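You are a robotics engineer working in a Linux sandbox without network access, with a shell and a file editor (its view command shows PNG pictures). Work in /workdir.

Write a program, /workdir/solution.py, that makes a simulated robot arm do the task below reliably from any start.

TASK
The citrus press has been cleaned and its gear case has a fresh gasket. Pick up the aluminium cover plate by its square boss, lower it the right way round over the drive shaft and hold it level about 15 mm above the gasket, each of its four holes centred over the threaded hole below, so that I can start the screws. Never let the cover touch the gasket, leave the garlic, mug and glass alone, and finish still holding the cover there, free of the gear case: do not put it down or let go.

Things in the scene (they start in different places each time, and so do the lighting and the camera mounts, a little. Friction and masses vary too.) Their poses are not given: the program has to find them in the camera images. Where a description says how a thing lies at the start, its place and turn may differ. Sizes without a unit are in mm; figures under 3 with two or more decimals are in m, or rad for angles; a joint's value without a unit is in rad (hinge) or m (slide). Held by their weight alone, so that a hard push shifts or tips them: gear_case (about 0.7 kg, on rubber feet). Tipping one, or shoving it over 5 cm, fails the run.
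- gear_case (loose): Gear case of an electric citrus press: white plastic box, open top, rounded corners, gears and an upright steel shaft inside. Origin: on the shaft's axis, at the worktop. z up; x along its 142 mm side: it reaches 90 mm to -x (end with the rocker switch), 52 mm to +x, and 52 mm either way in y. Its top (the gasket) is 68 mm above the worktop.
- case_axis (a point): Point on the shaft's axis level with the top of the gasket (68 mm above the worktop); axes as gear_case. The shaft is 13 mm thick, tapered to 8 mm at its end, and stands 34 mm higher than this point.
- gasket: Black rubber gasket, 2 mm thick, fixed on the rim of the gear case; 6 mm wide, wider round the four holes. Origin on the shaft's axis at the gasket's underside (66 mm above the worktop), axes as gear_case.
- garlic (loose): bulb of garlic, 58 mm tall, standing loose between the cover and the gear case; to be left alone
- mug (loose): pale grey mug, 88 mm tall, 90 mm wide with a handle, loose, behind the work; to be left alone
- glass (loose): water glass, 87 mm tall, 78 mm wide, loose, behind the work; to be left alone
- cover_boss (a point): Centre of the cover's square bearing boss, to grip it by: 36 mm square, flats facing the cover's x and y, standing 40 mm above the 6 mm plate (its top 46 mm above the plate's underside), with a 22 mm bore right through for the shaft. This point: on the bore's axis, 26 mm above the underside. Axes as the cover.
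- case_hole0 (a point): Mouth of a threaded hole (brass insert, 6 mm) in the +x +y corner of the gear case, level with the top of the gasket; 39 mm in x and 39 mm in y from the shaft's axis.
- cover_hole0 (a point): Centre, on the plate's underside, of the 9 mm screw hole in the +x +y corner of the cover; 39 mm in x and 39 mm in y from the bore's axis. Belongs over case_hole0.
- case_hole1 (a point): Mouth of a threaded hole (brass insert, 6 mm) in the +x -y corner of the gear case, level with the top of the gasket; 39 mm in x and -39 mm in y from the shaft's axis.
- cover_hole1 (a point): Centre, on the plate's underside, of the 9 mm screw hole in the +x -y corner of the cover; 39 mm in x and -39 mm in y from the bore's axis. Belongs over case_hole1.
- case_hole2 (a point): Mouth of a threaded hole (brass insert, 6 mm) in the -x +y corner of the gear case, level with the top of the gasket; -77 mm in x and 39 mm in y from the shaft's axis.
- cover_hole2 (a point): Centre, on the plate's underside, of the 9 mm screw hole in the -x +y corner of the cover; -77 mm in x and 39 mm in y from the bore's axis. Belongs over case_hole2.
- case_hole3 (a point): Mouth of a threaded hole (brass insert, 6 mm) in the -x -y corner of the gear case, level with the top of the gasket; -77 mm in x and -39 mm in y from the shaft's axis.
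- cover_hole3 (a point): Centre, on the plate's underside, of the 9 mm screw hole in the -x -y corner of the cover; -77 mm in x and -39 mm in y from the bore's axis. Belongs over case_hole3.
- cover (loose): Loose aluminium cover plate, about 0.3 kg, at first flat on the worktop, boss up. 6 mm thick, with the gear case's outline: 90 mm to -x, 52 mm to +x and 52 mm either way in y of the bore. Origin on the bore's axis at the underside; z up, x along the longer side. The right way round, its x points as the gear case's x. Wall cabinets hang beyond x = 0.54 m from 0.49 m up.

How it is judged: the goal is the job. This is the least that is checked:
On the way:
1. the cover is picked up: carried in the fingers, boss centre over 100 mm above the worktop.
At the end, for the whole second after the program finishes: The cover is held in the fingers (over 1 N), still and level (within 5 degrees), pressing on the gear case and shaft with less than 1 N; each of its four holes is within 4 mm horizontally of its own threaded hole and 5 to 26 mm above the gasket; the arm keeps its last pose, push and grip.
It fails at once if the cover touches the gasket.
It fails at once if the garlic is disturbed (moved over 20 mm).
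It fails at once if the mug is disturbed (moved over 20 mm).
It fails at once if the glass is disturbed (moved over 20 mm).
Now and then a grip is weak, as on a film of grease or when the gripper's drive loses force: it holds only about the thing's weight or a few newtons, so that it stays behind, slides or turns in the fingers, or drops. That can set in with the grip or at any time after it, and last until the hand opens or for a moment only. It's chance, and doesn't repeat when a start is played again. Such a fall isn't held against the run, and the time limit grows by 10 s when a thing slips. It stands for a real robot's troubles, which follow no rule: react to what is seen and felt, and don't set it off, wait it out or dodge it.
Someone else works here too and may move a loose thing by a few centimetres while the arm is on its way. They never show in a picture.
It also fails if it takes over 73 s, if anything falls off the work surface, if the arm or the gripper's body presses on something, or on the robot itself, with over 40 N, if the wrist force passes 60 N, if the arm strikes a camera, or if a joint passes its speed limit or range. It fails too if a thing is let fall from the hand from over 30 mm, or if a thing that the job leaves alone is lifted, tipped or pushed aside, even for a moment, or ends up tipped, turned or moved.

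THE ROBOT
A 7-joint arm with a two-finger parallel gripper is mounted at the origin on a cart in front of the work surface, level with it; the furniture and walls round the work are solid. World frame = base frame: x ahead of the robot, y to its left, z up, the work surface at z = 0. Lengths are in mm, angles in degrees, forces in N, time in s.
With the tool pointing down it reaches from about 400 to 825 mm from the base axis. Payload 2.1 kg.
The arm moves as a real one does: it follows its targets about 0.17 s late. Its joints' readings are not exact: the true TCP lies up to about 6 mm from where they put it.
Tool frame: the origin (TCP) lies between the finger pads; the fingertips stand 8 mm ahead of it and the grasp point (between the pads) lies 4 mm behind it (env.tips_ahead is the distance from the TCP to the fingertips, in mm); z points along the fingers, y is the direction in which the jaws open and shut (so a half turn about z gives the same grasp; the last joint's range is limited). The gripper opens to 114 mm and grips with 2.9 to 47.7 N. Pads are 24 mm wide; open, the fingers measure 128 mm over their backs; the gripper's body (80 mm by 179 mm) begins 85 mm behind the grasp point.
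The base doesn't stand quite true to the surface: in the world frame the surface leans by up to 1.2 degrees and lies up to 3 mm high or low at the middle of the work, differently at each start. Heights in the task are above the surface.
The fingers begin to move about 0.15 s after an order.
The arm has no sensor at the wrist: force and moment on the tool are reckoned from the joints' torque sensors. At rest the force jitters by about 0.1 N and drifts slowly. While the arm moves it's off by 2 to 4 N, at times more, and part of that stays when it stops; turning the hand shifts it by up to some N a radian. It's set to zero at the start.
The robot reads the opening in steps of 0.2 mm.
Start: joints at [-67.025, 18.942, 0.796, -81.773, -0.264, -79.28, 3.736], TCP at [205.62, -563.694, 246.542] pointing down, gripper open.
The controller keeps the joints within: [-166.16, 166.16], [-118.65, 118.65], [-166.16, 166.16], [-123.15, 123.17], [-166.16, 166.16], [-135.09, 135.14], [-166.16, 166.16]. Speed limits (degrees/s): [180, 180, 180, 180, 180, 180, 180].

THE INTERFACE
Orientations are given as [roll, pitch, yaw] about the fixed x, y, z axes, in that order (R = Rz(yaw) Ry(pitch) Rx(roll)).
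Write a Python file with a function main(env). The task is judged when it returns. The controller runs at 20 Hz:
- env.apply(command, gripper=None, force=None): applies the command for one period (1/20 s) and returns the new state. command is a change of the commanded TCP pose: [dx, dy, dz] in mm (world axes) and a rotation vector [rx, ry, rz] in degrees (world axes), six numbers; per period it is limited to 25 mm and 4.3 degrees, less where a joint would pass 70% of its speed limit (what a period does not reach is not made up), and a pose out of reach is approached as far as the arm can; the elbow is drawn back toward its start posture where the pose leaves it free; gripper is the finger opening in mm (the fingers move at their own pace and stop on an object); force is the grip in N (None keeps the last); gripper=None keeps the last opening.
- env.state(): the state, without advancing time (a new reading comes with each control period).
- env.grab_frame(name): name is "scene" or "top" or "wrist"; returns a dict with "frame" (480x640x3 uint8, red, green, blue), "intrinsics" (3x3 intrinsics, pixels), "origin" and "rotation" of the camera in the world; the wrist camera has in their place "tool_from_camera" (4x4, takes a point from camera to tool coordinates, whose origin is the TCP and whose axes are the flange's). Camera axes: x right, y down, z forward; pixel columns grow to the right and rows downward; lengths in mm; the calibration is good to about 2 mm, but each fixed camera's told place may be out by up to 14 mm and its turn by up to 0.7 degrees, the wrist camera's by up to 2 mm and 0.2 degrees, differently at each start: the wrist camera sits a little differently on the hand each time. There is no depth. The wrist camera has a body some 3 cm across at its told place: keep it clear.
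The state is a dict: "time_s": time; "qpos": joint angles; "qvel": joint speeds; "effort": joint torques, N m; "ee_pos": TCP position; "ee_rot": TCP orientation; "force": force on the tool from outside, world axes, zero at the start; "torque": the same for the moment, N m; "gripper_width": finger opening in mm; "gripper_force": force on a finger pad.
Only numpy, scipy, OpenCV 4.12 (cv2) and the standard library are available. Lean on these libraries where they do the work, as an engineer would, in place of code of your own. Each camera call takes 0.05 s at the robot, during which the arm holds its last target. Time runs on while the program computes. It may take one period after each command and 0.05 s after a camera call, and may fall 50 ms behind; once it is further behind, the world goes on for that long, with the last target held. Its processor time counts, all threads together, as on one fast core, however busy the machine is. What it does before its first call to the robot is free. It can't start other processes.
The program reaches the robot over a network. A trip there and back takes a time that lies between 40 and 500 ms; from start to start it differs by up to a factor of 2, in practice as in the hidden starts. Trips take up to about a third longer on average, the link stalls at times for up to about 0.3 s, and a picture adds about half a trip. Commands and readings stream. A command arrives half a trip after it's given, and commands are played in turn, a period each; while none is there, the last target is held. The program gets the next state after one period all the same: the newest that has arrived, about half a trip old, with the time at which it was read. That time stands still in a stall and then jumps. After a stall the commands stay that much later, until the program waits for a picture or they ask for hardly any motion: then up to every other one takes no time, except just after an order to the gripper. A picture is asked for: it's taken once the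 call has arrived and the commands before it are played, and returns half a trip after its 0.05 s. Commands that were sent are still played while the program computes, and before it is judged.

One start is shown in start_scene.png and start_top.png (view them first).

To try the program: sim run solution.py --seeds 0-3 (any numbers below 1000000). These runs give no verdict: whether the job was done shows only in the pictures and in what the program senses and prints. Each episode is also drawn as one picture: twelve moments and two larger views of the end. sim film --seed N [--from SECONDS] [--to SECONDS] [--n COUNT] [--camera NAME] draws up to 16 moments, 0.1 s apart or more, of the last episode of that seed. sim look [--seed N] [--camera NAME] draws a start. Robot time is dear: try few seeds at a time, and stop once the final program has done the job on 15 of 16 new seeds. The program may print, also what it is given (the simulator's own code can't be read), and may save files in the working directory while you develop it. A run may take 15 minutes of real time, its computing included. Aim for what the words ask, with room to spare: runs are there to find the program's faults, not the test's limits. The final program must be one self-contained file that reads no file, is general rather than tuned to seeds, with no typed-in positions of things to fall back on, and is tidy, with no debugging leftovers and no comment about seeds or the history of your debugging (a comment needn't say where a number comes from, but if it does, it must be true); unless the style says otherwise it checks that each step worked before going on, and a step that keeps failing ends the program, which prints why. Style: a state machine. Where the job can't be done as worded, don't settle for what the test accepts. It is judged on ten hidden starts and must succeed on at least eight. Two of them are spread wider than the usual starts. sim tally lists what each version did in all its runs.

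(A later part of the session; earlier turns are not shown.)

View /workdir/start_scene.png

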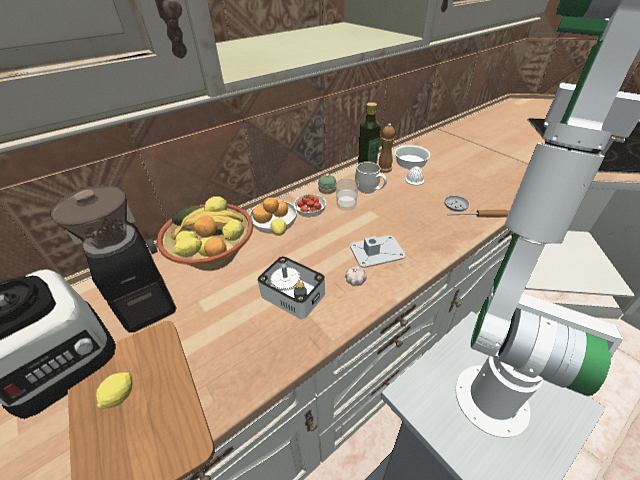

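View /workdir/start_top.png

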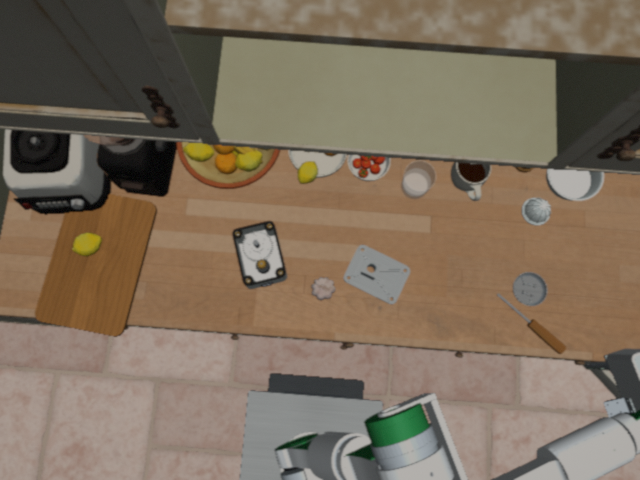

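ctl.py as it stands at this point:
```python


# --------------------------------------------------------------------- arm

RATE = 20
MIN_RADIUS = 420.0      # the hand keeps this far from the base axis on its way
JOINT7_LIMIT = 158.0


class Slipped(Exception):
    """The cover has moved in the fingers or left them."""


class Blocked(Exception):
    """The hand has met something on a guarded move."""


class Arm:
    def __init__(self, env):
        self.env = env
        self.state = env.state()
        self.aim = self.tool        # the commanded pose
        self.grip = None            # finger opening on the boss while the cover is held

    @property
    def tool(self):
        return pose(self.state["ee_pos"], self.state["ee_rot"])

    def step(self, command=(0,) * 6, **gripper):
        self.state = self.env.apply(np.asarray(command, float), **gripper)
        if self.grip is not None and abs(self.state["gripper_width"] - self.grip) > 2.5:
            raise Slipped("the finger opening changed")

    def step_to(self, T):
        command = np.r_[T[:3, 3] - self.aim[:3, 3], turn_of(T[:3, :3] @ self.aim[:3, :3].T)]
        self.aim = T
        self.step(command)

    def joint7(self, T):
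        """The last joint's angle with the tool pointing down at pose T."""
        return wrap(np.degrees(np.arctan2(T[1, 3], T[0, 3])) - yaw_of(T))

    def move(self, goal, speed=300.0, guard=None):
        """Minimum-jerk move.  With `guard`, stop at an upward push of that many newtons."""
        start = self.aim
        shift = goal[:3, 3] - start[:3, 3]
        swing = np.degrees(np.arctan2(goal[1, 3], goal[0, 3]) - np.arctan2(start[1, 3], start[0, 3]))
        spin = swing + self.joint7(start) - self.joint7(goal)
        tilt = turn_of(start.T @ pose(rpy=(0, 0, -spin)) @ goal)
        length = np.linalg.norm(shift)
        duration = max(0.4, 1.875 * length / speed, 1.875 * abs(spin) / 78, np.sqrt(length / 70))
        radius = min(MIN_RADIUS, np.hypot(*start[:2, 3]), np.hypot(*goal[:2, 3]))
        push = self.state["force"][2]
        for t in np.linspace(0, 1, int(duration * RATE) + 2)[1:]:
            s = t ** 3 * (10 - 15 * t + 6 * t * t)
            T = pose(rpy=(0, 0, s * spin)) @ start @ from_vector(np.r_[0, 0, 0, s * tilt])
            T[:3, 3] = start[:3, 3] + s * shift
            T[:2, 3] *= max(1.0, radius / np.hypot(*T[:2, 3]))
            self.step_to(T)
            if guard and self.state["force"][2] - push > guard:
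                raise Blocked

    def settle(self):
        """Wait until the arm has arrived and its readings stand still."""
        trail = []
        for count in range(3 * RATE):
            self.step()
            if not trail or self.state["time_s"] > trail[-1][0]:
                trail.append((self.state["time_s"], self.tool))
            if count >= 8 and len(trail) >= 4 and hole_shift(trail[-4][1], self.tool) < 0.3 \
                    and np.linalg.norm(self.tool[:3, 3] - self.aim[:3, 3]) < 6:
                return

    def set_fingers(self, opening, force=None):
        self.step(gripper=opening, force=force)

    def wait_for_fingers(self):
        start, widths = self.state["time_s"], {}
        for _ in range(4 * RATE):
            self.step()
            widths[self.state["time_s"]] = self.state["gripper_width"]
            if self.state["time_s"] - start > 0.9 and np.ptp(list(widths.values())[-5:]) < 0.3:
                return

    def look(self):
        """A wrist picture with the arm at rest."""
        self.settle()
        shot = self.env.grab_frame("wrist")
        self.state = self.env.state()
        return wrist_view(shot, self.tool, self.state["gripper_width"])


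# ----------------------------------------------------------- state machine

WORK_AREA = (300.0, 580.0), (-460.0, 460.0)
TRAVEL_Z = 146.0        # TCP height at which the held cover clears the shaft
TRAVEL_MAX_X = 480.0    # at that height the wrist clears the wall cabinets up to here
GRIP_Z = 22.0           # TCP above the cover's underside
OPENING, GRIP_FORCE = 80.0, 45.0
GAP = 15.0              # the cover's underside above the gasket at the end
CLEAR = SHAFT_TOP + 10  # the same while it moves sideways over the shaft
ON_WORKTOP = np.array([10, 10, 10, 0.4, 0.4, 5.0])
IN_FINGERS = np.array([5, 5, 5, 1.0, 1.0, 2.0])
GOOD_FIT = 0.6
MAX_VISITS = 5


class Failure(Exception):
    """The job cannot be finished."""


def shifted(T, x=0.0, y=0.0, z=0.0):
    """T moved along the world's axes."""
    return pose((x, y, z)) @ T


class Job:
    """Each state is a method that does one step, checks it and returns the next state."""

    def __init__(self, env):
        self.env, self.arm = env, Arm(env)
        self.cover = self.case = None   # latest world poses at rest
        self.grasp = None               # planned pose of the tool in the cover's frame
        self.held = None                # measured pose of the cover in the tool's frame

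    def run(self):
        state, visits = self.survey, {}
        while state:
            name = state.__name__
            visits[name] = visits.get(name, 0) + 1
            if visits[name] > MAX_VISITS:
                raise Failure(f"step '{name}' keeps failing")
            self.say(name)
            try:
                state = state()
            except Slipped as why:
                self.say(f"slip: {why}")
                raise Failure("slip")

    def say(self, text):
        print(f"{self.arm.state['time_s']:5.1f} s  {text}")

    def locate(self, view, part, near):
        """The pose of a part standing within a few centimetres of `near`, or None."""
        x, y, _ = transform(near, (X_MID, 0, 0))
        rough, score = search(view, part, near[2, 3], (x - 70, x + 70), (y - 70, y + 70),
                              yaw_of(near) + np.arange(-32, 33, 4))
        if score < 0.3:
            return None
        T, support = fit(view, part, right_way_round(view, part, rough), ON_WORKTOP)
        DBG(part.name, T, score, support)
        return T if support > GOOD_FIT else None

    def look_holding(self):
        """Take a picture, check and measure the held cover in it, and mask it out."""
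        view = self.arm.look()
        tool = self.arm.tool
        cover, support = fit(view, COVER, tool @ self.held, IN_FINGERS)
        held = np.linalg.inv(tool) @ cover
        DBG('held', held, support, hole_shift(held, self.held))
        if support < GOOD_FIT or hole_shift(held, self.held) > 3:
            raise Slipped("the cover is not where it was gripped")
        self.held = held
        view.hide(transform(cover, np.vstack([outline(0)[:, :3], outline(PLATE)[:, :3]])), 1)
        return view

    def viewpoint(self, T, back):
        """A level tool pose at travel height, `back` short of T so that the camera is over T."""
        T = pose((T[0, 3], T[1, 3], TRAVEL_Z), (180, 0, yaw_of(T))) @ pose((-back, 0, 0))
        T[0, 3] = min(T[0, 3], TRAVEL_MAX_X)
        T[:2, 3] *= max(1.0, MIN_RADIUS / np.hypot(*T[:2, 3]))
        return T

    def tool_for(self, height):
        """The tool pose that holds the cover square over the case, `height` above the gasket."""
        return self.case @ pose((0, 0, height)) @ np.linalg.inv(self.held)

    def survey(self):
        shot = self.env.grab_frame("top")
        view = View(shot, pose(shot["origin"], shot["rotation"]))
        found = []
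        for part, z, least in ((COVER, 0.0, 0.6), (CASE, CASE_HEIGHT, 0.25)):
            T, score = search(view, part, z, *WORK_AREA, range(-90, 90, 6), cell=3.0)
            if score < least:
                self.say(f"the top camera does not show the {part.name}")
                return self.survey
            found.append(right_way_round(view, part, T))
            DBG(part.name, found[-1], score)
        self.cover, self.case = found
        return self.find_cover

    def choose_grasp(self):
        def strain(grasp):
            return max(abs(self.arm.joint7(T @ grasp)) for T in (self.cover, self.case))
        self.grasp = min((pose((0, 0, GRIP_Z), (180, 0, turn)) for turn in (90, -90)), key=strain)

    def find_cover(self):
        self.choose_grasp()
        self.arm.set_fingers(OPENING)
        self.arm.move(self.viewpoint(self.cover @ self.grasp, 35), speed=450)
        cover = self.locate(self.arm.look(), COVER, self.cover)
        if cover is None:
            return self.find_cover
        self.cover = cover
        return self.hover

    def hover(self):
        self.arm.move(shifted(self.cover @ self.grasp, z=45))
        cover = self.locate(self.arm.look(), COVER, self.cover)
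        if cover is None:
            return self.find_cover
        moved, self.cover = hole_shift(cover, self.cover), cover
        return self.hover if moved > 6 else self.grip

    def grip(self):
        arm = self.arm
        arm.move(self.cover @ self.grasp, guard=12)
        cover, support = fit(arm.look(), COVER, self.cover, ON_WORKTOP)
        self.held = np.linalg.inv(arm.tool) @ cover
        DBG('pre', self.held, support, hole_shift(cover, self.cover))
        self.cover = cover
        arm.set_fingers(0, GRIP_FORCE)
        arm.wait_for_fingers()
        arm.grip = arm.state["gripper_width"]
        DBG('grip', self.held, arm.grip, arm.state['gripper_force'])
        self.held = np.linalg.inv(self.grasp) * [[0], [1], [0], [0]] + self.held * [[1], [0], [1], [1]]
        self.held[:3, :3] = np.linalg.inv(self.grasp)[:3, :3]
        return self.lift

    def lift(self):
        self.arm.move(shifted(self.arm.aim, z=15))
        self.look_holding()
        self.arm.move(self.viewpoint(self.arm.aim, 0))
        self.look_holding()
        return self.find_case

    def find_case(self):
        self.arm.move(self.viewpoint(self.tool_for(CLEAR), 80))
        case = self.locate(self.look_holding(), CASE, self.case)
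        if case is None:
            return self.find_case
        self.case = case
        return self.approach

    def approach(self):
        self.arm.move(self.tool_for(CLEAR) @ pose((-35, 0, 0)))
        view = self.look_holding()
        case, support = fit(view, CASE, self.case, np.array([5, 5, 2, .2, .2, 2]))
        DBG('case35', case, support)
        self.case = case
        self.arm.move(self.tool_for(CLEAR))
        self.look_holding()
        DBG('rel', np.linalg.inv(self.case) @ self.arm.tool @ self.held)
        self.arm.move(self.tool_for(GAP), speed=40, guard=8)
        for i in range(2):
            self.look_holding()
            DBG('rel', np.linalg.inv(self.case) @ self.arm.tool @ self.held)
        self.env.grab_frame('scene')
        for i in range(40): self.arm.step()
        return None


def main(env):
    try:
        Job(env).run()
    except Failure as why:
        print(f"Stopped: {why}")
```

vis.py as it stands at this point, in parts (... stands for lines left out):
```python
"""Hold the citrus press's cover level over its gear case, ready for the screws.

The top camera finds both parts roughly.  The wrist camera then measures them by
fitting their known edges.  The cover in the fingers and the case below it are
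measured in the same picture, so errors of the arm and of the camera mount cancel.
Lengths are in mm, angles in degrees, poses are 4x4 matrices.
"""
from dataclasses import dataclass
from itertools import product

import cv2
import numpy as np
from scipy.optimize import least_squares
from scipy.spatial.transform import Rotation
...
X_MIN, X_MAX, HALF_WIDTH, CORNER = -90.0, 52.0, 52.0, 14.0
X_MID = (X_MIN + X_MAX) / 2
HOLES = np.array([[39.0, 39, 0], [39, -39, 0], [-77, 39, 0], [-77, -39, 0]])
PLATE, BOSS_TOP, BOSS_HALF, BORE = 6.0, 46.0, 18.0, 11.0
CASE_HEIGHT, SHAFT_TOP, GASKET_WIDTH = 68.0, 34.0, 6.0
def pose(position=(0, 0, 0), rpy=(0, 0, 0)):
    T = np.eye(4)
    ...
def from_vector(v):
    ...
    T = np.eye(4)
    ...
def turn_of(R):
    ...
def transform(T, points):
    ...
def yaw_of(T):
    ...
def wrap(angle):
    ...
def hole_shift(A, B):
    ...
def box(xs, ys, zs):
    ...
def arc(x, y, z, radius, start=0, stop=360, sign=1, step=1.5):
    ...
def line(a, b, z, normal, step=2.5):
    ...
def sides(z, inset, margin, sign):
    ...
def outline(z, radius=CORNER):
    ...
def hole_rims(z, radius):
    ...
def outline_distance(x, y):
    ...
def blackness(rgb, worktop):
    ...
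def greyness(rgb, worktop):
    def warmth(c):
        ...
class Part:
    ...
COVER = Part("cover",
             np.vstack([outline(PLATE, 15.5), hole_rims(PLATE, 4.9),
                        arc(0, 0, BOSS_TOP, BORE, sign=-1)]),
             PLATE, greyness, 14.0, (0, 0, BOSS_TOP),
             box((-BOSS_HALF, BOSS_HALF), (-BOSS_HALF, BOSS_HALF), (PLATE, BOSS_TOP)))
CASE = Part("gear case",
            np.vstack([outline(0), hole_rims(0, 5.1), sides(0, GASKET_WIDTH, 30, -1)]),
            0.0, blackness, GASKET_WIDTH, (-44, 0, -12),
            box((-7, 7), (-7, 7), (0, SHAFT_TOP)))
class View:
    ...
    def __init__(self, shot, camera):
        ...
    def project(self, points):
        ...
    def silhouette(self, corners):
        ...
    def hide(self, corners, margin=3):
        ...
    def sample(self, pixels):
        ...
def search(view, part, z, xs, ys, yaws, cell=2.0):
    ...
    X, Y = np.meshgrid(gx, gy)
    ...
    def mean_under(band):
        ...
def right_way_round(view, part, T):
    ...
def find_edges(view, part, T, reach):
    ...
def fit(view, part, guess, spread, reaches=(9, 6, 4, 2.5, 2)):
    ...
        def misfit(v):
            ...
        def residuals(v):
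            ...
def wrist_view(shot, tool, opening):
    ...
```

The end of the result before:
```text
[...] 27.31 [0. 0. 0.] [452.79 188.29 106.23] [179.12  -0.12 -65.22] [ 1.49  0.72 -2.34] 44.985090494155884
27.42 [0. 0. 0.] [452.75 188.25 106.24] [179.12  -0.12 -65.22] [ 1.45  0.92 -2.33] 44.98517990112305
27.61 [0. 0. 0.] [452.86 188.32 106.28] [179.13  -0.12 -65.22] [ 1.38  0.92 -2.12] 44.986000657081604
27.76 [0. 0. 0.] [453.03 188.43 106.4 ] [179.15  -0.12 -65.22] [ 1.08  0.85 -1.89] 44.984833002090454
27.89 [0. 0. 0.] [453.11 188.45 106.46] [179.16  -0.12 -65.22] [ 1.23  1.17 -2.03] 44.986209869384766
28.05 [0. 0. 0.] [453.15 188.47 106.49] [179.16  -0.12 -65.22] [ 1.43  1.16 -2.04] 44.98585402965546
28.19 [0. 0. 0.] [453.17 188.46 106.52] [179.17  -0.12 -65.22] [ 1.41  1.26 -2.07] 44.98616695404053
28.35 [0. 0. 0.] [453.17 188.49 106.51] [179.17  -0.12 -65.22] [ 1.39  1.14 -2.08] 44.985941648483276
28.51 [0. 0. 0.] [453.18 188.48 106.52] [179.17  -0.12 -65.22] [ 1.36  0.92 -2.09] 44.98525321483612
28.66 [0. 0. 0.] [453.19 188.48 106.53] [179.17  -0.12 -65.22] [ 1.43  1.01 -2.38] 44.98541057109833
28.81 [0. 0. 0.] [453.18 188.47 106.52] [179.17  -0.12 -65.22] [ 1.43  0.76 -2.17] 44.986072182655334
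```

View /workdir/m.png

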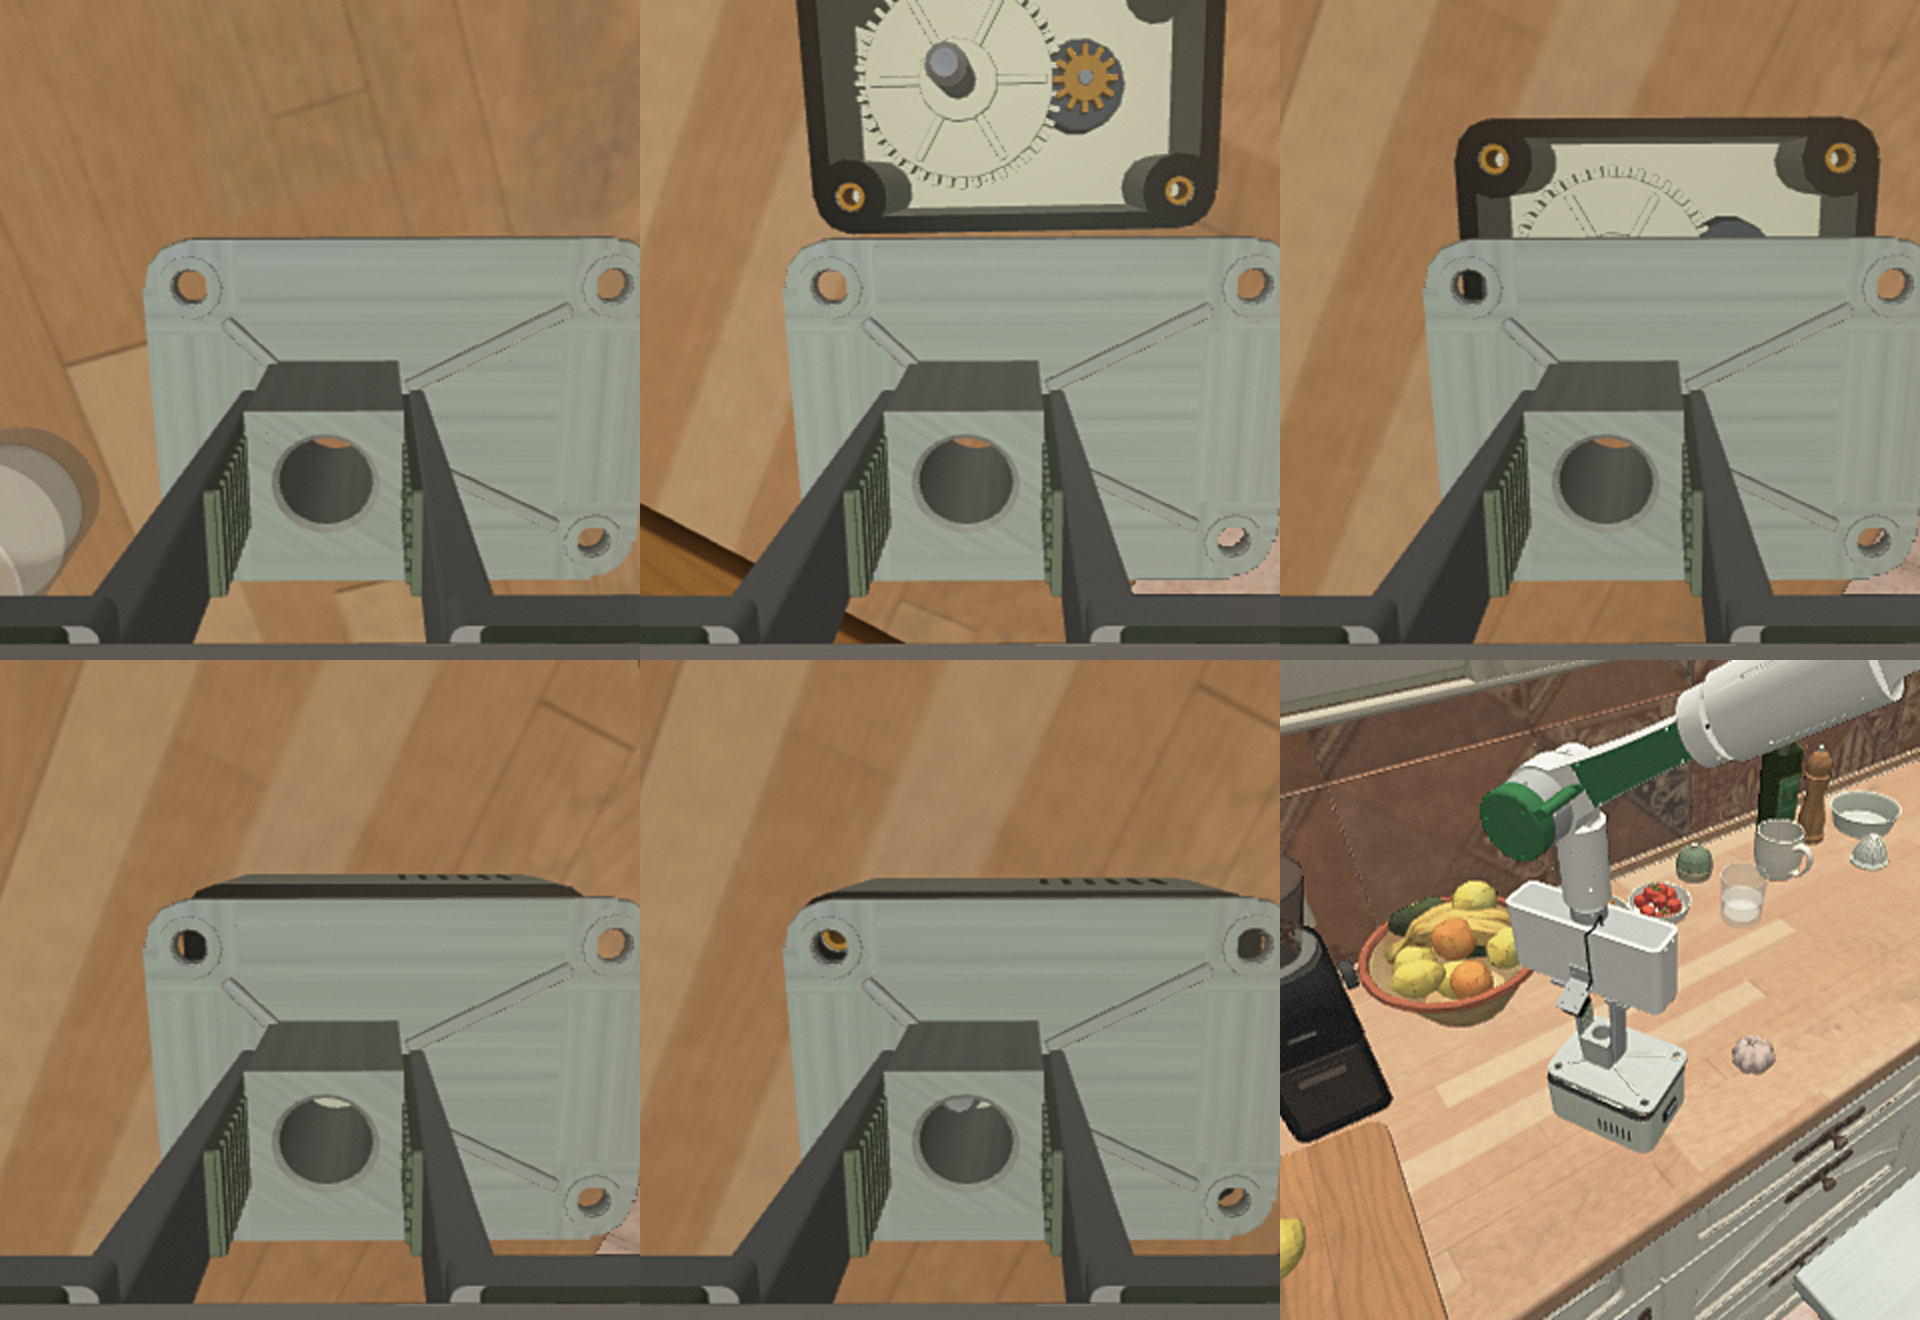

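```bash
cd /workdir; cat > ctl.py <<'E'


# --------------------------------------------------------------------- arm

RATE = 20
MIN_RADIUS = 420.0      # the least distance from the base axis for a viewpoint
PASS_RADIUS = 455.0     # long moves curve round the base at about this distance
OPENING, GRIP_FORCE = 80.0, 45.0


class Slipped(Exception):
    """The grip has gone weak, or the cover has moved in the fingers or left them."""


class Blocked(Exception):
    """The hand has met something on a guarded move."""


class Arm:
    def __init__(self, env):
        self.env = env
        self.state = env.state()
        self.aim = self.tool    # where the commands given so far will bring the tool
        self.watch_grip = False

    @property
    def tool(self):
        return pose(self.state["ee_pos"], self.state["ee_rot"])

    @property
    def on_boss(self):
        return abs(self.state["gripper_width"] - 2 * BOSS_HALF) < 2.5

    @property
    def firm(self):
        return self.on_boss and self.state["gripper_force"] > GRIP_FORCE / 2

    def step(self, command=(0,) * 6, **gripper):
        self.state = self.env.apply(np.asarray(command, float), **gripper)
        if self.watch_grip and not self.firm:
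            raise Slipped(f"fingers at {self.state['gripper_width']:.0f} mm "
                          f"and {self.state['gripper_force']:.0f} N")

    def step_to(self, T):
        command = np.r_[T[:3, 3] - self.aim[:3, 3], turn_of(T[:3, :3] @ self.aim[:3, :3].T)]
        self.aim = T
        self.step(command)

    def move(self, goal, speed=300.0, guard=None):
        """Minimum-jerk move.  With `guard`, stop at an upward push of that many newtons."""
        start = self.aim
        a, b = start[:3, 3], goal[:3, 3]
        middle = (a + b) * (0.5, 0.5, 0)
        radius = min(PASS_RADIUS, (np.hypot(*a[:2]) + np.hypot(*b[:2])) / 2)
        bulge = middle * max(0.0, radius / np.linalg.norm(middle) - 1)
        spin = azimuth(goal) - azimuth(start) + joint7(start) - joint7(goal)
        tilt = turn_of(start.T @ pose(rpy=(0, 0, -spin)) @ goal)
        length = np.linalg.norm(b - a)
        duration = max(0.4, 1.875 * length / speed, 1.875 * abs(spin) / 75, np.sqrt(length / 70))
        push = self.state["force"][2]
        for t in np.linspace(0, 1, int(duration * RATE) + 2)[1:]:
            s = t ** 3 * (10 - 15 * t + 6 * t * t)
            T = pose(rpy=(0, 0, s * spin)) @ start @ from_vector(np.r_[0, 0, 0, s * tilt])
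            T[:3, 3] = a + s * (b - a) + 4 * s * (1 - s) * bulge
            self.step_to(T)
            if guard and self.state["force"][2] - push > guard:
                raise Blocked

    def settle(self):
        """Wait until the arm has arrived and its readings stand still."""
        trail = {}
        for count in range(2 * RATE):
            self.step()
            trail[self.state["time_s"]] = self.tool
            recent = list(trail.values())[-4:]
            if (count >= 8 and len(recent) == 4 and hole_shift(recent[0], recent[-1]) < 0.3
                    and hole_shift(self.tool, self.aim) < 7):
                return

    def fingers(self, opening, force=None):
        """Order an opening and wait until the fingers have stopped."""
        self.step(gripper=opening, force=force)
        start, widths = self.state["time_s"], {}
        for _ in range(4 * RATE):
            self.step()
            widths[self.state["time_s"]] = self.state["gripper_width"]
            if self.state["time_s"] - start > 1.0 and np.ptp(list(widths.values())[-5:]) < 0.3:
                return

    def look(self):
        """A wrist picture with the arm at rest.  Also draws `aim` to the readings:
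        wholly if it is well off, else by half, as friction leaves a little scatter."""
        self.settle()
        shot = self.env.grab_frame("wrist")
        self.state = self.env.state()
        error = np.linalg.inv(self.aim) @ self.tool
        gain = 1.0 if np.linalg.norm(error[:3, 3]) > 2 else 0.5
        self.aim = self.aim @ from_vector(gain * np.r_[error[:3, 3], turn_of(error)])
        return wrist_view(shot, self.tool, self.state["gripper_width"])


def azimuth(T):
    return np.degrees(np.arctan2(T[1, 3], T[0, 3]))


def joint7(T):
    """The last joint's angle with the tool pointing down at pose T."""
    return wrap(azimuth(T) - yaw_of(T))


# ----------------------------------------------------------- state machine

WORK_AREA = (300.0, 580.0), (-460.0, 460.0)
TRAVEL_Z = 146.0        # TCP height at which the held cover clears the shaft
TRAVEL_MAX_X = 480.0    # at that height the wrist clears the wall cabinets up to here
GRIP_Z = 22.0           # TCP above the cover's underside
GAP = 15.0              # the cover's underside above the gasket at the end
CLEAR = SHAFT_TOP + 10  # the same while it moves sideways over the shaft

# Uncertainty of a guessed pose: x, y, z, and turns about those axes.
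ON_WORKTOP = np.array([10, 10, 10, 0.4, 0.4, 5.0])
MEASURED = np.array([2, 2, 1, 0.2, 0.2, 1.0])
IN_FINGERS = np.array([5, 5, 5, 1.0, 1.0, 2.0])
LOOSE = np.array([20, 20, 20, 15, 15, 15.0])
GOOD_FIT = 0.65
MAX_VISITS = 6


class Failure(Exception):
    """The job cannot be finished."""


def raised(T, height):
    return pose((0, 0, height)) @ T


def viewpoint(T, back=0.0, height=TRAVEL_Z):
    """A level tool pose above T and `back` short of it, which brings the camera over T."""
    T = pose((T[0, 3], T[1, 3], height), (180, 0, yaw_of(T))) @ pose((-back, 0, 0))
    T[0, 3] = min(T[0, 3], TRAVEL_MAX_X)
    T[:2, 3] *= max(1.0, MIN_RADIUS / np.hypot(*T[:2, 3]))
    return T


def locate(view, part, near, reach=70.0, turn=32):
    """The pose of a part standing within `reach` and `turn` of the pose `near`, or None."""
    x, y, _ = transform(near, (X_MID, 0, 0))
    rough, score = search(view, part, near[2, 3], (x - reach, x + reach), (y - reach, y + reach),
                          yaw_of(near) + np.arange(-turn, turn + 1, 4))
    if score < 0.3:
        return None
    T, support = fit(view, part, right_way_round(view, part, rough), ON_WORKTOP)
    DBG(part.name, T, score, support)
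    return T if support > GOOD_FIT else None


class Job:
    """Each state is a method that does one step, checks it and returns the next state."""

    def __init__(self, env):
        self.env, self.arm = env, Arm(env)
        self.home = self.arm.tool       # out of the top camera's way
        self.cover = self.case = None   # where each was last seen standing
        self.grasp = None               # planned pose of the tool in the cover's frame
        self.held = None                # measured pose of the cover in the tool's frame

    def run(self):
        state, visits = self.survey, Counter()
        while state:
            name = state.__name__
            visits[name] += 1
            if visits[name] > MAX_VISITS:
                raise Failure(f"step '{name}' keeps failing")
            self.say(name)
            try:
                state = state()
            except Slipped as why:
                self.say(f"slip: {why}")
                self.arm.watch_grip = False
                state = self.inspect_slip
            except Blocked:
                self.say("the way down is blocked")
                state = self.back_off

    def say(self, text):
        print(f"{self.arm.state['time_s']:5.1f} s  {text}")

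    def look_holding(self, tolerance=2.5):
        """Take a picture, check and measure the held cover in it, and mask it out."""
        view = self.arm.look()
        tool = self.arm.tool
        cover, support = fit(view, COVER, tool @ self.held, IN_FINGERS)
        held = np.linalg.inv(tool) @ cover
        DBG('held', held, support, hole_shift(held, self.held))
        if support < GOOD_FIT or hole_shift(held, self.held) > tolerance:
            raise Slipped("the cover is not where it was gripped")
        self.held = held
        view.hide(transform(cover, np.vstack([outline(0), outline(PLATE)])[:, :3]), 1)
        return view

    def over_case(self, height):
        """The tool pose that holds the cover square over the case, `height` above the gasket."""
        return self.case @ pose((0, 0, height)) @ np.linalg.inv(self.held)

    def misplacement(self, height):
        """How far the worst screw hole is from its place `height` above the gasket."""
        DBG('rel', np.linalg.inv(self.case) @ self.arm.tool @ self.held)
        return hole_shift(self.arm.tool @ self.held, self.case @ pose((0, 0, height)))

    def rise(self, height=TRAVEL_Z):
        """Straight up, as far as the cabinets allow, then on to a viewpoint."""
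        T = self.arm.aim
        if T[2, 3] < TRAVEL_Z - 15:
            self.arm.move(raised(T, TRAVEL_Z - 10 - T[2, 3]))
        self.arm.move(viewpoint(T, 0, height))

    # Picking the cover up

    def survey(self):
        shot = self.env.grab_frame("top")
        view = View(shot, pose(shot["origin"], shot["rotation"]))
        found = []
        for part, z, least in ((COVER, 0.0, 0.6), (CASE, CASE_HEIGHT, 0.3)):
            T, score = search(view, part, z, *WORK_AREA, range(-90, 90, 6), cell=3.0)
            if score < least:
                self.say(f"the top camera does not show the {part.name} standing on the worktop")
                return self.survey
            found.append(right_way_round(view, part, T))
            DBG(part.name, found[-1], score)
        self.cover, self.case = found
        return self.find_cover

    def choose_grasp(self):
        """The jaws close along the cover's length, so that its weight cannot swing it.
        Of the two such grasps, take the one that turns the last joint least."""
        def strain(grasp):
            return max(abs(joint7(T @ grasp)) for T in (self.cover, self.case))
        self.grasp = min((pose((0, 0, GRIP_Z), (180, 0, turn)) for turn in (90, -90)), key=strain)

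    def find_cover(self):
        self.choose_grasp()
        self.arm.step(gripper=OPENING)
        self.arm.move(viewpoint(self.cover @ self.grasp, 35), speed=420)
        cover = locate(self.arm.look(), COVER, self.cover)
        if cover is None:
            return self.start_over
        turned, self.cover = abs(wrap(yaw_of(cover) - yaw_of(self.cover))), cover
        return self.find_cover if turned > 45 else self.hover

    def hover(self):
        self.arm.move(raised(self.cover @ self.grasp, 45))
        cover = locate(self.arm.look(), COVER, self.cover)
        if cover is None:
            return self.back_off
        self.cover = cover
        off = hole_shift(self.arm.tool, raised(cover @ self.grasp, 45))
        return self.hover if off > 8 else self.grip

    def grip(self):
        arm = self.arm
        arm.move(self.cover @ self.grasp, guard=12)
        cover, support = fit(arm.look(), COVER, self.cover, ON_WORKTOP)
        self.held = np.linalg.inv(arm.tool) @ cover
        DBG('pre', self.held, support, hole_shift(cover, self.cover))
        if support < GOOD_FIT or hole_shift(self.held, np.linalg.inv(self.grasp)) > 6:
            self.say("the boss is not between the fingers")
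            return self.back_off
        self.cover = cover
        arm.fingers(0, GRIP_FORCE)
        if not arm.firm:
            self.say("no firm grip on the boss")
            return self.release
        arm.watch_grip = True
        return self.lift

    def lift(self):
        """Lift a little and look, so that a poor grip shows while the cover is still low."""
        self.arm.move(raised(self.arm.aim, 12))
        self.look_holding(tolerance=6)
        self.arm.move(raised(self.arm.aim, TRAVEL_Z - 15 - self.arm.aim[2, 3]))
        self.look_holding()
        return self.find_case

    # Holding it over the case

    def find_case(self):
        self.rise()
        self.arm.move(viewpoint(self.over_case(CLEAR), 80))
        case = locate(self.look_holding(), CASE, self.case)
        if case is None:
            self.arm.move(viewpoint(self.over_case(CLEAR), 125))
            case = locate(self.look_holding(), CASE, self.case, reach=110, turn=88)
        if case is None:
            return self.find_case
        self.case = case
        return self.measure_case

    def case_in_place(self, view):
        """Refine the case's pose from the part of it that shows past the cover."""
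        case, support = fit(view, CASE, self.case, MEASURED, reaches=(2.5, 2, 2))
        DBG('case', case, support, hole_shift(case, self.case))
        if support < 0.75 or hole_shift(case, self.case) > 4:
            self.say("the gear case is not where it was")
            return None
        return case

    def measure_case(self):
        """Stop just short of the shaft, where two threaded holes still show."""
        self.arm.move(self.over_case(CLEAR) @ pose((-32, 0, 0)))
        case = self.case_in_place(self.look_holding())
        if case is None:
            return self.find_case
        self.case = case
        return self.align

    def align(self):
        self.arm.move(self.over_case(CLEAR))
        if self.case_in_place(self.look_holding()) is None:
            return self.find_case
        return self.lower if self.misplacement(CLEAR) < 2 else self.align

    def lower(self):
        self.arm.move(self.over_case(GAP), speed=40, guard=8)
        self.look_holding()
        error = self.misplacement(GAP)
        if error > 1.5:
            return self.lower
        self.say(f"done: the cover is held {GAP:.0f} mm above the gasket, "
                 f"each hole measured within {error:.1f} mm of its place")
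        return None

    # Recovery

    def back_off(self):
        self.rise()
        return self.find_case if self.arm.watch_grip else self.find_cover

    def start_over(self):
        self.rise()
        self.arm.move(self.home, speed=420)
        self.arm.settle()
        return self.survey

    def inspect_slip(self):
        """Find out whether the cover is still in the fingers, and how it hangs there."""
        view = self.arm.look()
        if self.arm.state["gripper_width"] < 2 * BOSS_HALF - 2.5:
            return self.find_dropped
        tool = self.arm.tool
        guesses = [tool @ pose((0, 0, slide), (0, swing, 0)) @ self.held
                   for slide in (0, 8, 16, 24) for swing in (0, -15, 15)]
        cover, support = max((fit(view, COVER, T, LOOSE) for T in guesses), key=lambda f: f[1])
        if support < GOOD_FIT:
            return self.inspect_slip
        self.held = np.linalg.inv(tool) @ cover
        DBG('slid', self.held, support)
        return self.set_down

    def set_down(self):
        """Put the cover back where it was picked up, to grip it afresh."""
        arm = self.arm
        goal = raised(self.cover, 2) @ np.linalg.inv(self.held)
        if np.linalg.norm(goal[:2, 3] - arm.aim[:2, 3]) > 25:
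            height = TRAVEL_Z + max(0.0, goal[2, 3] - self.cover[2, 3] - GRIP_Z)
            self.rise(height)
            arm.move(viewpoint(goal, 0, height))
        arm.move(raised(goal, 25))
        arm.move(goal)
        return self.release

    def release(self):
        self.arm.settle()
        self.arm.fingers(OPENING)
        return self.hover

    def find_dropped(self):
        arm = self.arm
        below = arm.tool @ self.held
        below[2, 3] = self.cover[2, 3]
        arm.step(gripper=OPENING)
        self.rise()
        cover = locate(arm.look(), COVER, below, reach=130, turn=88)
        if cover is None:
            return self.start_over
        self.cover = cover
        return self.find_cover


def main(env):
    try:
        Job(env).run()
    except Failure as why:
        print(f"Stopped: {why}")
E
sed -i 's/^from dataclasses import dataclass/from collections import Counter\nfrom dataclasses import dataclass/' vis.py
cat vis.py ctl.py rec.py > dev.py; sim run dev.py --seeds 2-5
```

```text
seed 2: ran (61.64 s, 1.16 s of it while the program computed)
  peaks (forces smoothed over 0.04 s; joint_speed as a share of its limit): {'wrist_N': 3.52, 'joint_speed': 0.26}; upsets: ['cover was moved 19 mm at 3.8 s']
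  printed:
      0.0 s  survey
             cover [443.12 337.29   0.     0.     0.   -42.  ] [0.77]
             gear case [ 503.36 -314.73   68.      0.      0.    -24.  ] [0.75]
      0.0 s  find_cover
             cover [446.86 317.5    3.73  -0.01   0.1  -41.1 ] [0.87 0.96]
      5.5 s  hover
             cover [446.89 317.61   3.32  -0.07   0.34 -41.13] [0.94 0.92]
      7.8 s  grip
             pre [   0.49   -0.06   21.89 -179.96   -0.19   89.97] [0.88 0.43]
     11.1 s  lift
             held [  0.15  -1.02  21.96 179.87  -0.23  90.03] [0.9  1.07]
             held [   0.21   -0.97   22.01 -179.89   -0.27   90.03] [0.89 0.26]
     14.9 s  find_case
             held [  0.69  -0.98  21.72 179.93  -0.17  89.9 ] [0.85 0.75]
             gear case [ 490.25 -323.67   63.17    0.18    0.07  -24.36] [0.83 0.96]
     21.9 s  measure_case
             held [  0.86  -1.    21.55 179.82  -0.08  89.71] [0.86 0.43]
             case [ 489.64 -324.05   63.28    0.18    0.09  -24.37] [0.83 0.73]
     23.8 s  align
             held [  0.62  -1.03  21.74 179.82  -0.16  89.99] [0.88 0.54]
             case [ 489.64 -324.05   63.28    0.18    0.09  -24.37] [0. 0.]
     25.6 s  the gear case is not where it was
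     25.6 s  find_case
             held [  0.67  -0.99  21.67 179.86  -0.16  89.95] [0.88 0.13]
             gear case [ 490.37 -323.85   62.97    0.25    0.08  -24.37] [0.92 0.98]
     29.0 s  measure_case
             held [  0.82  -1.01  21.6  179.84  -0.1   89.74] [0.84 0.35]
             case [ 489.83 -323.81   63.18    0.25    0.1   -24.33] [0.83 0.64]
     31.1 s  align
             held [  0.62  -1.01  21.74 179.83  -0.17  90.  ] [0.88 0.46]
             case [ 489.83 -323.81   63.18    0.25    0.1   -24.33] [0. 0.]
     32.7 s  the gear case is not where it was
     32.7 s  find_case
             held [  0.68  -0.99  21.68 179.86  -0.14  89.94] [0.86 0.15]
             gear case [ 490.3  -323.92   62.96    0.27    0.11  -24.41] [0.93 0.98]
     35.7 s  measure_case
             held [  0.83  -1.01  21.58 179.83  -0.09  89.74] [0.85 0.35]
             case [ 489.82 -323.81   63.16    0.27    0.13  -24.38] [0.83 0.58]
     37.6 s  align
             held [  0.62  -1.01  21.73 179.82  -0.17  90.01] [0.88 0.48]
             case [ 489.82 -323.81   63.16    0.27    0.13  -24.38] [0. 0.]
     39.2 s  the gear case is not where it was
     39.2 s  find_case
             held [  0.7   -0.98  21.66 179.85  -0.16  89.92] [0.88 0.18]
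             gear case [ 490.35 -323.76   63.02    0.24    0.05  -24.36] [0.93 0.97]
     42.7 s  measure_case
             held [  0.86  -1.    21.55 179.82  -0.08  89.73] [0.86 0.36]
             case [ 489.9  -323.67   63.27    0.24    0.07  -24.36] [0.83 0.54]
     44.6 s  align
             held [  0.61  -1.01  21.73 179.82  -0.17  90.01] [0.88 0.54]
             case [ 489.9  -323.67   63.27    0.24    0.07  -24.36] [0. 0.]
     46.2 s  the gear case is not where it was
     46.2 s  find_case
             held [  0.71  -0.98  21.65 179.85  -0.15  89.92] [0.88 0.19]
             gear case [ 490.38 -323.76   62.99    0.25    0.06  -24.37] [0.93 0.99]
     49.7 s  measure_case
             held [  0.85  -1.    21.55 179.82  -0.08  89.71] [0.86 0.36]
             case [ 489.97 -323.58   63.18    0.25    0.08  -24.31] [0.83 0.55]
     51.6 s  align
             held [  0.62  -1.01  21.73 179.84  -0.17  90.  ] [0.88 0.54]
             case [ 489.97 -323.58   63.18    0.25    0.08  -24.31] [0. 0.]
     53.2 s  the gear case is not where it was
     53.2 s  find_case
             held [  0.68  -0.98  21.68 179.87  -0.17  89.94] [0.87 0.13]
             gear case [ 490.39 -323.76   62.99    0.24    0.05  -24.39] [0.93 0.99]
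     56.6 s  measure_case
             held [  0.86  -1.    21.55 179.83  -0.08  89.72] [0.87 0.42]
             case [ 489.91 -323.66   63.26    0.24    0.08  -24.36] [0.83 0.59]
     58.6 s  align
             held [  0.62  -1.01  21.73 179.84  -0.17  90.01] [0.88 0.54]
             case [ 489.91 -323.66   63.26    0.24    0.08  -24.36] [0. 0.]
     60.2 s  the gear case is not where it was
    Stopped: step 'find_case' keeps failing
    saved d/r219939217_1475.pk
seed 3: ran (64.93 s, 1.04 s of it while the program computed)
  peaks (forces smoothed over 0.04 s; joint_speed as a share of its limit): {'wrist_N': 3.93, 'joint_speed': 0.29}; upsets: ['cover was moved 25 mm at 2.3 s']
  printed:
      0.0 s  survey
             cover [ 501.37 -354.17    0.      0.      0.    -36.  ] [0.81]
             gear case [477.9  255.99  68.     0.     0.     6.  ] [0.82]
      0.0 s  find_cover
             cover [ 484.31 -325.09   -3.53    0.35   -0.1   -39.53] [0.94 0.99]
      4.6 s  hover
             cover [ 484.16 -325.48   -3.79    0.24   -0.06  -39.56] [0.97 0.94]
      7.3 s  grip
             pre [   0.13    0.26   21.97 -179.98    0.02   90.05] [0.91 0.34]
     11.0 s  lift
             held [   0.12   -1.15   22.15 -179.7    -0.35   89.99] [0.86 1.54]
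             held [   0.11   -1.07   22.23 -179.69   -0.46   90.  ] [0.86 0.17]
     15.1 s  find_case
             held [   0.21   -1.13   22.08 -179.82   -0.27   89.96] [0.85 0.38]
             gear case [479.2  264.12  66.74   0.09  -0.28   3.97] [0.86 1.  ]
     20.2 s  measure_case
             held [   0.12   -1.18   22.19 -179.79   -0.31   90.  ] [0.87 0.2 ]
             case [479.05 263.51  66.86   0.1   -0.27   3.83] [0.83 0.75]
     22.9 s  align
             held [   0.22   -1.2    22.07 -179.89   -0.15   89.99] [0.9  0.32]
             case [479.05 263.51  66.86   0.1   -0.27   3.83] [0. 0.]
     24.8 s  the gear case is not where it was
     24.8 s  find_case
             held [   0.15   -1.12   22.12 -179.76   -0.31   90.  ] [0.86 0.27]
             gear case [479.29 264.07  66.57   0.1   -0.11   4.03] [0.93 1.  ]
     27.8 s  measure_case
             held [   0.1    -1.15   22.21 -179.71   -0.37   90.02] [0.86 0.18]
             case [479.07 263.69  66.73   0.1   -0.09   3.87] [0.83 0.61]
     30.0 s  align
             held [   0.23   -1.21   22.07 -179.88   -0.12   89.99] [0.9  0.45]
             case [479.07 263.69  66.73   0.1   -0.09   3.87] [0. 0.]
     32.1 s  the gear case is not where it was
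     32.1 s  find_case
             held [   0.14   -1.1    22.12 -179.68   -0.35   90.01] [0.85 0.41]
             gear case [479.36 263.95  66.54   0.08  -0.09   3.96] [0.93 1.  ]
     35.0 s  measure_case
             held [   0.11   -1.18   22.21 -179.79   -0.31   90.01] [0.86 0.23]
             case [479.23 263.65  66.79   0.08  -0.08   3.83] [0.83 0.51]
     37.4 s  align
             held [   0.23   -1.23   22.05 -179.9    -0.07   89.98] [0.91 0.43]
             case [479.23 263.65  66.79   0.08  -0.08   3.83] [0. 0.]
     39.3 s  the gear case is not where it was
     39.3 s  find_case
             held [   0.16   -1.13   22.13 -179.77   -0.3    90.  ] [0.87 0.35]
             gear case [479.37 263.94  66.56   0.09  -0.1    3.96] [0.94 1.  ]
     42.2 s  measure_case
             held [   0.1    -1.16   22.21 -179.76   -0.34   90.01] [0.86 0.14]
             case [479.11 263.55  66.7    0.09  -0.09   3.84] [0.83 0.59]
     44.8 s  align
             held [   0.23   -1.21   22.02 -179.84   -0.08   89.99] [0.9  0.46]
             case [479.11 263.55  66.7    0.09  -0.09   3.84] [0. 0.]
     46.7 s  the gear case is not where it was
     46.7 s  find_case
             held [   0.15   -1.12   22.11 -179.73   -0.3    90.01] [0.85 0.36]
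             gear case [479.38 263.92  66.57   0.09  -0.1    3.97] [0.94 1.  ]
     49.6 s  measure_case
             held [   0.11   -1.17   22.18 -179.71   -0.3    90.01] [0.86 0.1 ]
             case [479.07 263.54  66.71   0.09  -0.09   3.85] [0.83 0.63]
     52.2 s  align
             held [   0.24   -1.24   22.04 -179.89   -0.07   89.96] [0.91 0.46]
             case [479.07 263.54  66.71   0.09  -0.09   3.85] [0. 0.]
     54.2 s  the gear case is not where it was
     54.2 s  find_case
             held [   0.15   -1.12   22.11 -179.72   -0.31   90.01] [0.86 0.39]
             gear case [479.38 263.94  66.59   0.1   -0.11   3.98] [0.93 1.  ]
     57.0 s  measure_case
             held [   0.11   -1.17   22.19 -179.75   -0.32   90.01] [0.86 0.11]
             case [479.04 263.66  66.72   0.1   -0.1    3.84] [0.83 0.58]
     59.2 s  align
             held [   0.23   -1.21   22.05 -179.86   -0.11   89.99] [0.9  0.38]
             case [479.46 263.79  66.7    0.1   -0.1    3.74] [0.98 0.55]
             rel [ 0.02 -0.08 44.12 -0.12 -0.21 -0.01] []
     61.0 s  lower
             held [   0.25   -1.25   22.05 -179.99   -0.05   89.97] [0.91 0.19]
             rel [ 0.1  -0.49 14.97 -0.13 -0.06 -0.04] []
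     63.4 s  done: the cover is held 15 mm above the gasket, each hole measured within 0.5 mm of its place
    saved d/r219941459_1474.pk
seed 4: ran (59.28 s, 1.07 s of it while the program computed)
  peaks (forces smoothed over 0.04 s; joint_speed as a share of its limit): {'wrist_N': 3.11, 'joint_speed': 0.25}
  printed:
      0.0 s  survey
             cover [ 483.9  -299.01    0.      0.      0.      6.  ] [0.86]
             gear case [496. 260.  68.   0.   0.   0.] [0.85]
      0.0 s  find_cover
             cover [ 494.35 -310.4     3.63    0.08    0.48    8.54] [0.92 1.  ]
      3.8 s  hover
             cover [ 494.4  -310.47    3.33    0.25    0.67    8.47] [0.97 1.  ]
      6.6 s  grip
             pre [   0.18   -0.35   22.   -179.95   -0.12  -90.03] [0.94 0.22]
      9.5 s  lift
             held [   0.38   -1.24   21.76 -179.96   -0.1   -90.04] [0.94 0.96]
             held [   0.42   -1.28   21.7  -179.96   -0.07  -90.04] [0.94 0.1 ]
     13.0 s  find_case
             held [   0.61   -1.27   21.67 -179.93   -0.06  -90.04] [0.87 0.21]
             gear case [508.05 254.45  69.13  -0.1    0.17  -0.65] [0.95 1.  ]
     18.9 s  measure_case
             held [   0.61   -1.26   21.68 -179.93   -0.07  -90.04] [0.89 0.02]
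             case [508.7  255.06  69.54  -0.11   0.19  -0.72] [0.83 1.09]
     21.3 s  align
             held [   0.68   -1.27   21.62 -179.89   -0.04  -90.03] [0.93 0.13]
             case [508.7  255.06  69.54  -0.11   0.19  -0.72] [0. 0.]
     22.9 s  the gear case is not where it was
     22.9 s  find_case
             held [   0.59   -1.26   21.7  -179.94   -0.07  -90.06] [0.92 0.17]
             gear case [507.83 254.21  69.1   -0.11   0.19  -0.62] [0.91 1.  ]
     25.6 s  measure_case
             held [   0.62   -1.26   21.67 -179.93   -0.07  -90.04] [0.87 0.05]
             case [508.72 254.61  69.4   -0.12   0.2   -0.78] [0.83 1.2 ]
     27.6 s  align
             held [   0.68   -1.26   21.62 -179.88   -0.05  -90.03] [0.94 0.12]
             case [508.72 254.61  69.4   -0.12   0.2   -0.78] [0. 0.]
     29.2 s  the gear case is not where it was
     29.2 s  find_case
             held [   0.59   -1.26   21.7  -179.94   -0.07  -90.06] [0.91 0.17]
             gear case [508.4  254.74  69.01  -0.11   0.11  -0.67] [0.94 1.  ]
     32.3 s  measure_case
             held [   0.62   -1.26   21.67 -179.94   -0.07  -90.04] [0.87 0.06]
             case [508.49 254.97  69.42  -0.12   0.13  -0.69] [0.83 0.53]
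     34.4 s  align
             held [   0.67   -1.26   21.63 -179.88   -0.05  -90.04] [0.94 0.1 ]
             case [508.49 254.97  69.42  -0.12   0.13  -0.69] [0. 0.]
     36.3 s  the gear case is not where it was
     36.3 s  find_case
             held [   0.59   -1.26   21.7  -179.94   -0.07  -90.06] [0.92 0.15]
             gear case [508.38 254.69  69.05  -0.1    0.1   -0.68] [0.95 1.  ]
     39.4 s  measure_case
             held [   0.62   -1.27   21.67 -179.93   -0.07  -90.04] [0.89 0.05]
             case [508.45 254.8   69.38  -0.11   0.13  -0.72] [0.83 0.41]
     41.6 s  align
             held [   0.68   -1.27   21.63 -179.88   -0.05  -90.03] [0.94 0.11]
             case [508.45 254.8   69.38  -0.11   0.13  -0.72] [0. 0.]
     43.3 s  the gear case is not where it was
     43.3 s  find_case
             held [   0.59   -1.26   21.7  -179.94   -0.07  -90.06] [0.92 0.16]
             gear case [508.33 254.54  69.05  -0.08   0.15  -0.64] [0.95 1.  ]
     46.1 s  measure_case
             held [   0.61   -1.27   21.68 -179.93   -0.07  -90.04] [0.91 0.04]
             case [508.53 255.07  69.51  -0.1    0.18  -0.72] [0.83 0.83]
     48.5 s  align
             held [   0.68   -1.27   21.63 -179.88   -0.05  -90.04] [0.94 0.12]
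             case [508.53 255.07  69.51  -0.1    0.18  -0.72] [0. 0.]
     50.3 s  the gear case is not where it was
     50.3 s  find_case
             held [   0.6    -1.26   21.7  -179.93   -0.06  -90.06] [0.91 0.14]
             gear case [508.38 254.7   69.06  -0.06   0.15  -0.67] [0.95 1.  ]
     53.3 s  measure_case
             held [   0.62   -1.27   21.67 -179.93   -0.07  -90.04] [0.87 0.05]
             case [508.47 255.05  69.51  -0.07   0.18  -0.67] [0.83 0.62]
     55.7 s  align
             held [   0.68   -1.27   21.63 -179.89   -0.05  -90.03] [0.94 0.11]
             case [508.47 255.05  69.51  -0.07   0.18  -0.67] [0. 0.]
     57.8 s  the gear case is not where it was
    Stopped: step 'find_case' keeps failing
    saved d/r219938782_1473.pk
seed 5: ran (53.97 s, 1.17 s of it while the program computed)
  peaks (forces smoothed over 0.04 s; joint_speed as a share of its limit): {'wrist_N': 2.81, 'joint_speed': 0.16}
  printed:
      0.0 s  survey
             cover [ 474.95 -229.58    0.      0.      0.    -78.  ] [0.89]
             gear case [402.58 292.05  68.     0.     0.   -12.  ] [0.78]
      0.0 s  find_cover
             cover [ 478.78 -232.03   -4.94   -0.05    0.79  -76.35] [0.91 1.  ]
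      4.3 s  hover
             cover [ 478.65 -231.72   -5.32   -0.2     0.96  -76.32] [0.96 1.  ]
      6.5 s  grip
             pre [  0.63   0.54  21.72 179.99  -0.19  90.06] [0.91 0.74]
      9.9 s  lift
             held [  0.2   -0.9   22.09 180.    -0.25  90.07] [0.9  1.57]
             held [  0.2   -0.89  22.12 179.97  -0.26  90.07] [0.9  0.06]
     13.6 s  find_case
             held [  0.33  -0.88  22.   179.89  -0.2   90.09] [0.93 0.26]
             gear case [403.09 290.46  71.58   0.3    0.08 -13.3 ] [0.92 0.97]
     18.2 s  measure_case
             held [  0.19  -0.89  22.25 179.83  -0.26  90.17] [0.94 0.38]
             case [402.78 290.3   71.88   0.31   0.11 -13.27] [0.83 0.51]
     20.2 s  align
             held [  0.38  -0.91  22.05 179.74  -0.13  90.06] [0.93 0.44]
             case [402.78 290.3   71.88   0.31   0.11 -13.27] [0. 0.]
     21.8 s  the gear case is not where it was
     21.8 s  find_case
             held [  0.3   -0.88  22.01 179.85  -0.19  90.11] [0.91 0.21]
             gear case [402.98 290.44  71.69   0.3    0.06 -13.27] [0.94 0.97]
     24.3 s  measure_case
             held [  0.2   -0.89  22.26 179.85  -0.27  90.18] [0.94 0.33]
             case [402.88 290.2   71.92   0.31   0.09 -13.29] [0.83 0.36]
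     26.2 s  align
             held [  0.39  -0.91  22.04 179.74  -0.12  90.05] [0.93 0.48]
             case [402.88 290.2   71.92   0.31   0.09 -13.29] [0. 0.]
     27.9 s  the gear case is not where it was
     27.9 s  find_case
             held [  0.29  -0.87  22.   179.85  -0.2   90.09] [0.91 0.24]
             gear case [403.22 290.32  71.65   0.31   0.08 -13.31] [0.93 0.97]
     30.3 s  measure_case
             held [  0.2   -0.9   22.27 179.86  -0.28  90.17] [0.93 0.36]
             case [402.7  290.48  71.89   0.31   0.1  -13.27] [0.83 0.64]
     32.2 s  align
             held [  0.38  -0.91  22.05 179.72  -0.11  90.07] [0.94 0.5 ]
             case [402.7  290.48  71.89   0.31   0.1  -13.27] [0. 0.]
     34.2 s  the gear case is not where it was
     34.2 s  find_case
             held [  0.29  -0.87  22.02 179.84  -0.22  90.1 ] [0.91 0.26]
             gear case [403.24 290.24  71.72   0.31   0.05 -13.34] [0.92 0.97]
     36.7 s  measure_case
             held [  0.2   -0.89  22.27 179.86  -0.28  90.17] [0.94 0.34]
             case [402.78 290.32  71.99   0.32   0.08 -13.29] [0.83 0.6 ]
     38.8 s  align
             held [  0.38  -0.9   22.04 179.75  -0.13  90.06] [0.93 0.49]
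             case [402.78 290.32  71.99   0.32   0.08 -13.29] [0. 0.]
     40.5 s  the gear case is not where it was
     40.5 s  find_case
             held [  0.29  -0.88  22.02 179.84  -0.19  90.11] [0.91 0.18]
             gear case [403.25 290.16  71.66   0.33   0.09 -13.33] [0.92 0.97]
     43.0 s  measure_case
             held [  0.18  -0.89  22.3  179.84  -0.28  90.18] [0.94 0.38]
             case [402.77 290.29  71.94   0.34   0.12 -13.33] [0.83 0.6 ]
     44.8 s  align
             held [  0.37  -0.9   22.06 179.73  -0.12  90.07] [0.93 0.51]
             case [402.77 290.29  71.94   0.34   0.12 -13.33] [0. 0.]
     46.5 s  the gear case is not where it was
     46.5 s  find_case
             held [  0.29  -0.88  22.01 179.84  -0.19  90.11] [0.91 0.23]
             gear case [403.24 290.16  71.68   0.33   0.08 -13.33] [0.92 0.97]
     49.0 s  measure_case
             held [  0.18  -0.89  22.29 179.84  -0.28  90.17] [0.94 0.38]
             case [402.78 290.37  71.93   0.34   0.11 -13.27] [0.83 0.61]
     50.8 s  align
             held [  0.38  -0.9   22.04 179.74  -0.12  90.05] [0.93 0.52]
             case [402.78 290.37  71.93   0.34   0.11 -13.27] [0. 0.]
     52.5 s  the gear case is not where it was
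    Stopped: step 'find_case' keeps failing
    saved d/r219933901_1477.pk
seed 2 drawn, picture: /workdir/pics/film_8_2.png
seed 3 drawn, picture: /workdir/pics/film_8_3.png
seed 4 drawn, picture: /workdir/pics/film_8_4.png
seed 5 drawn, picture: /workdir/pics/film_8_5.png
4 run
```

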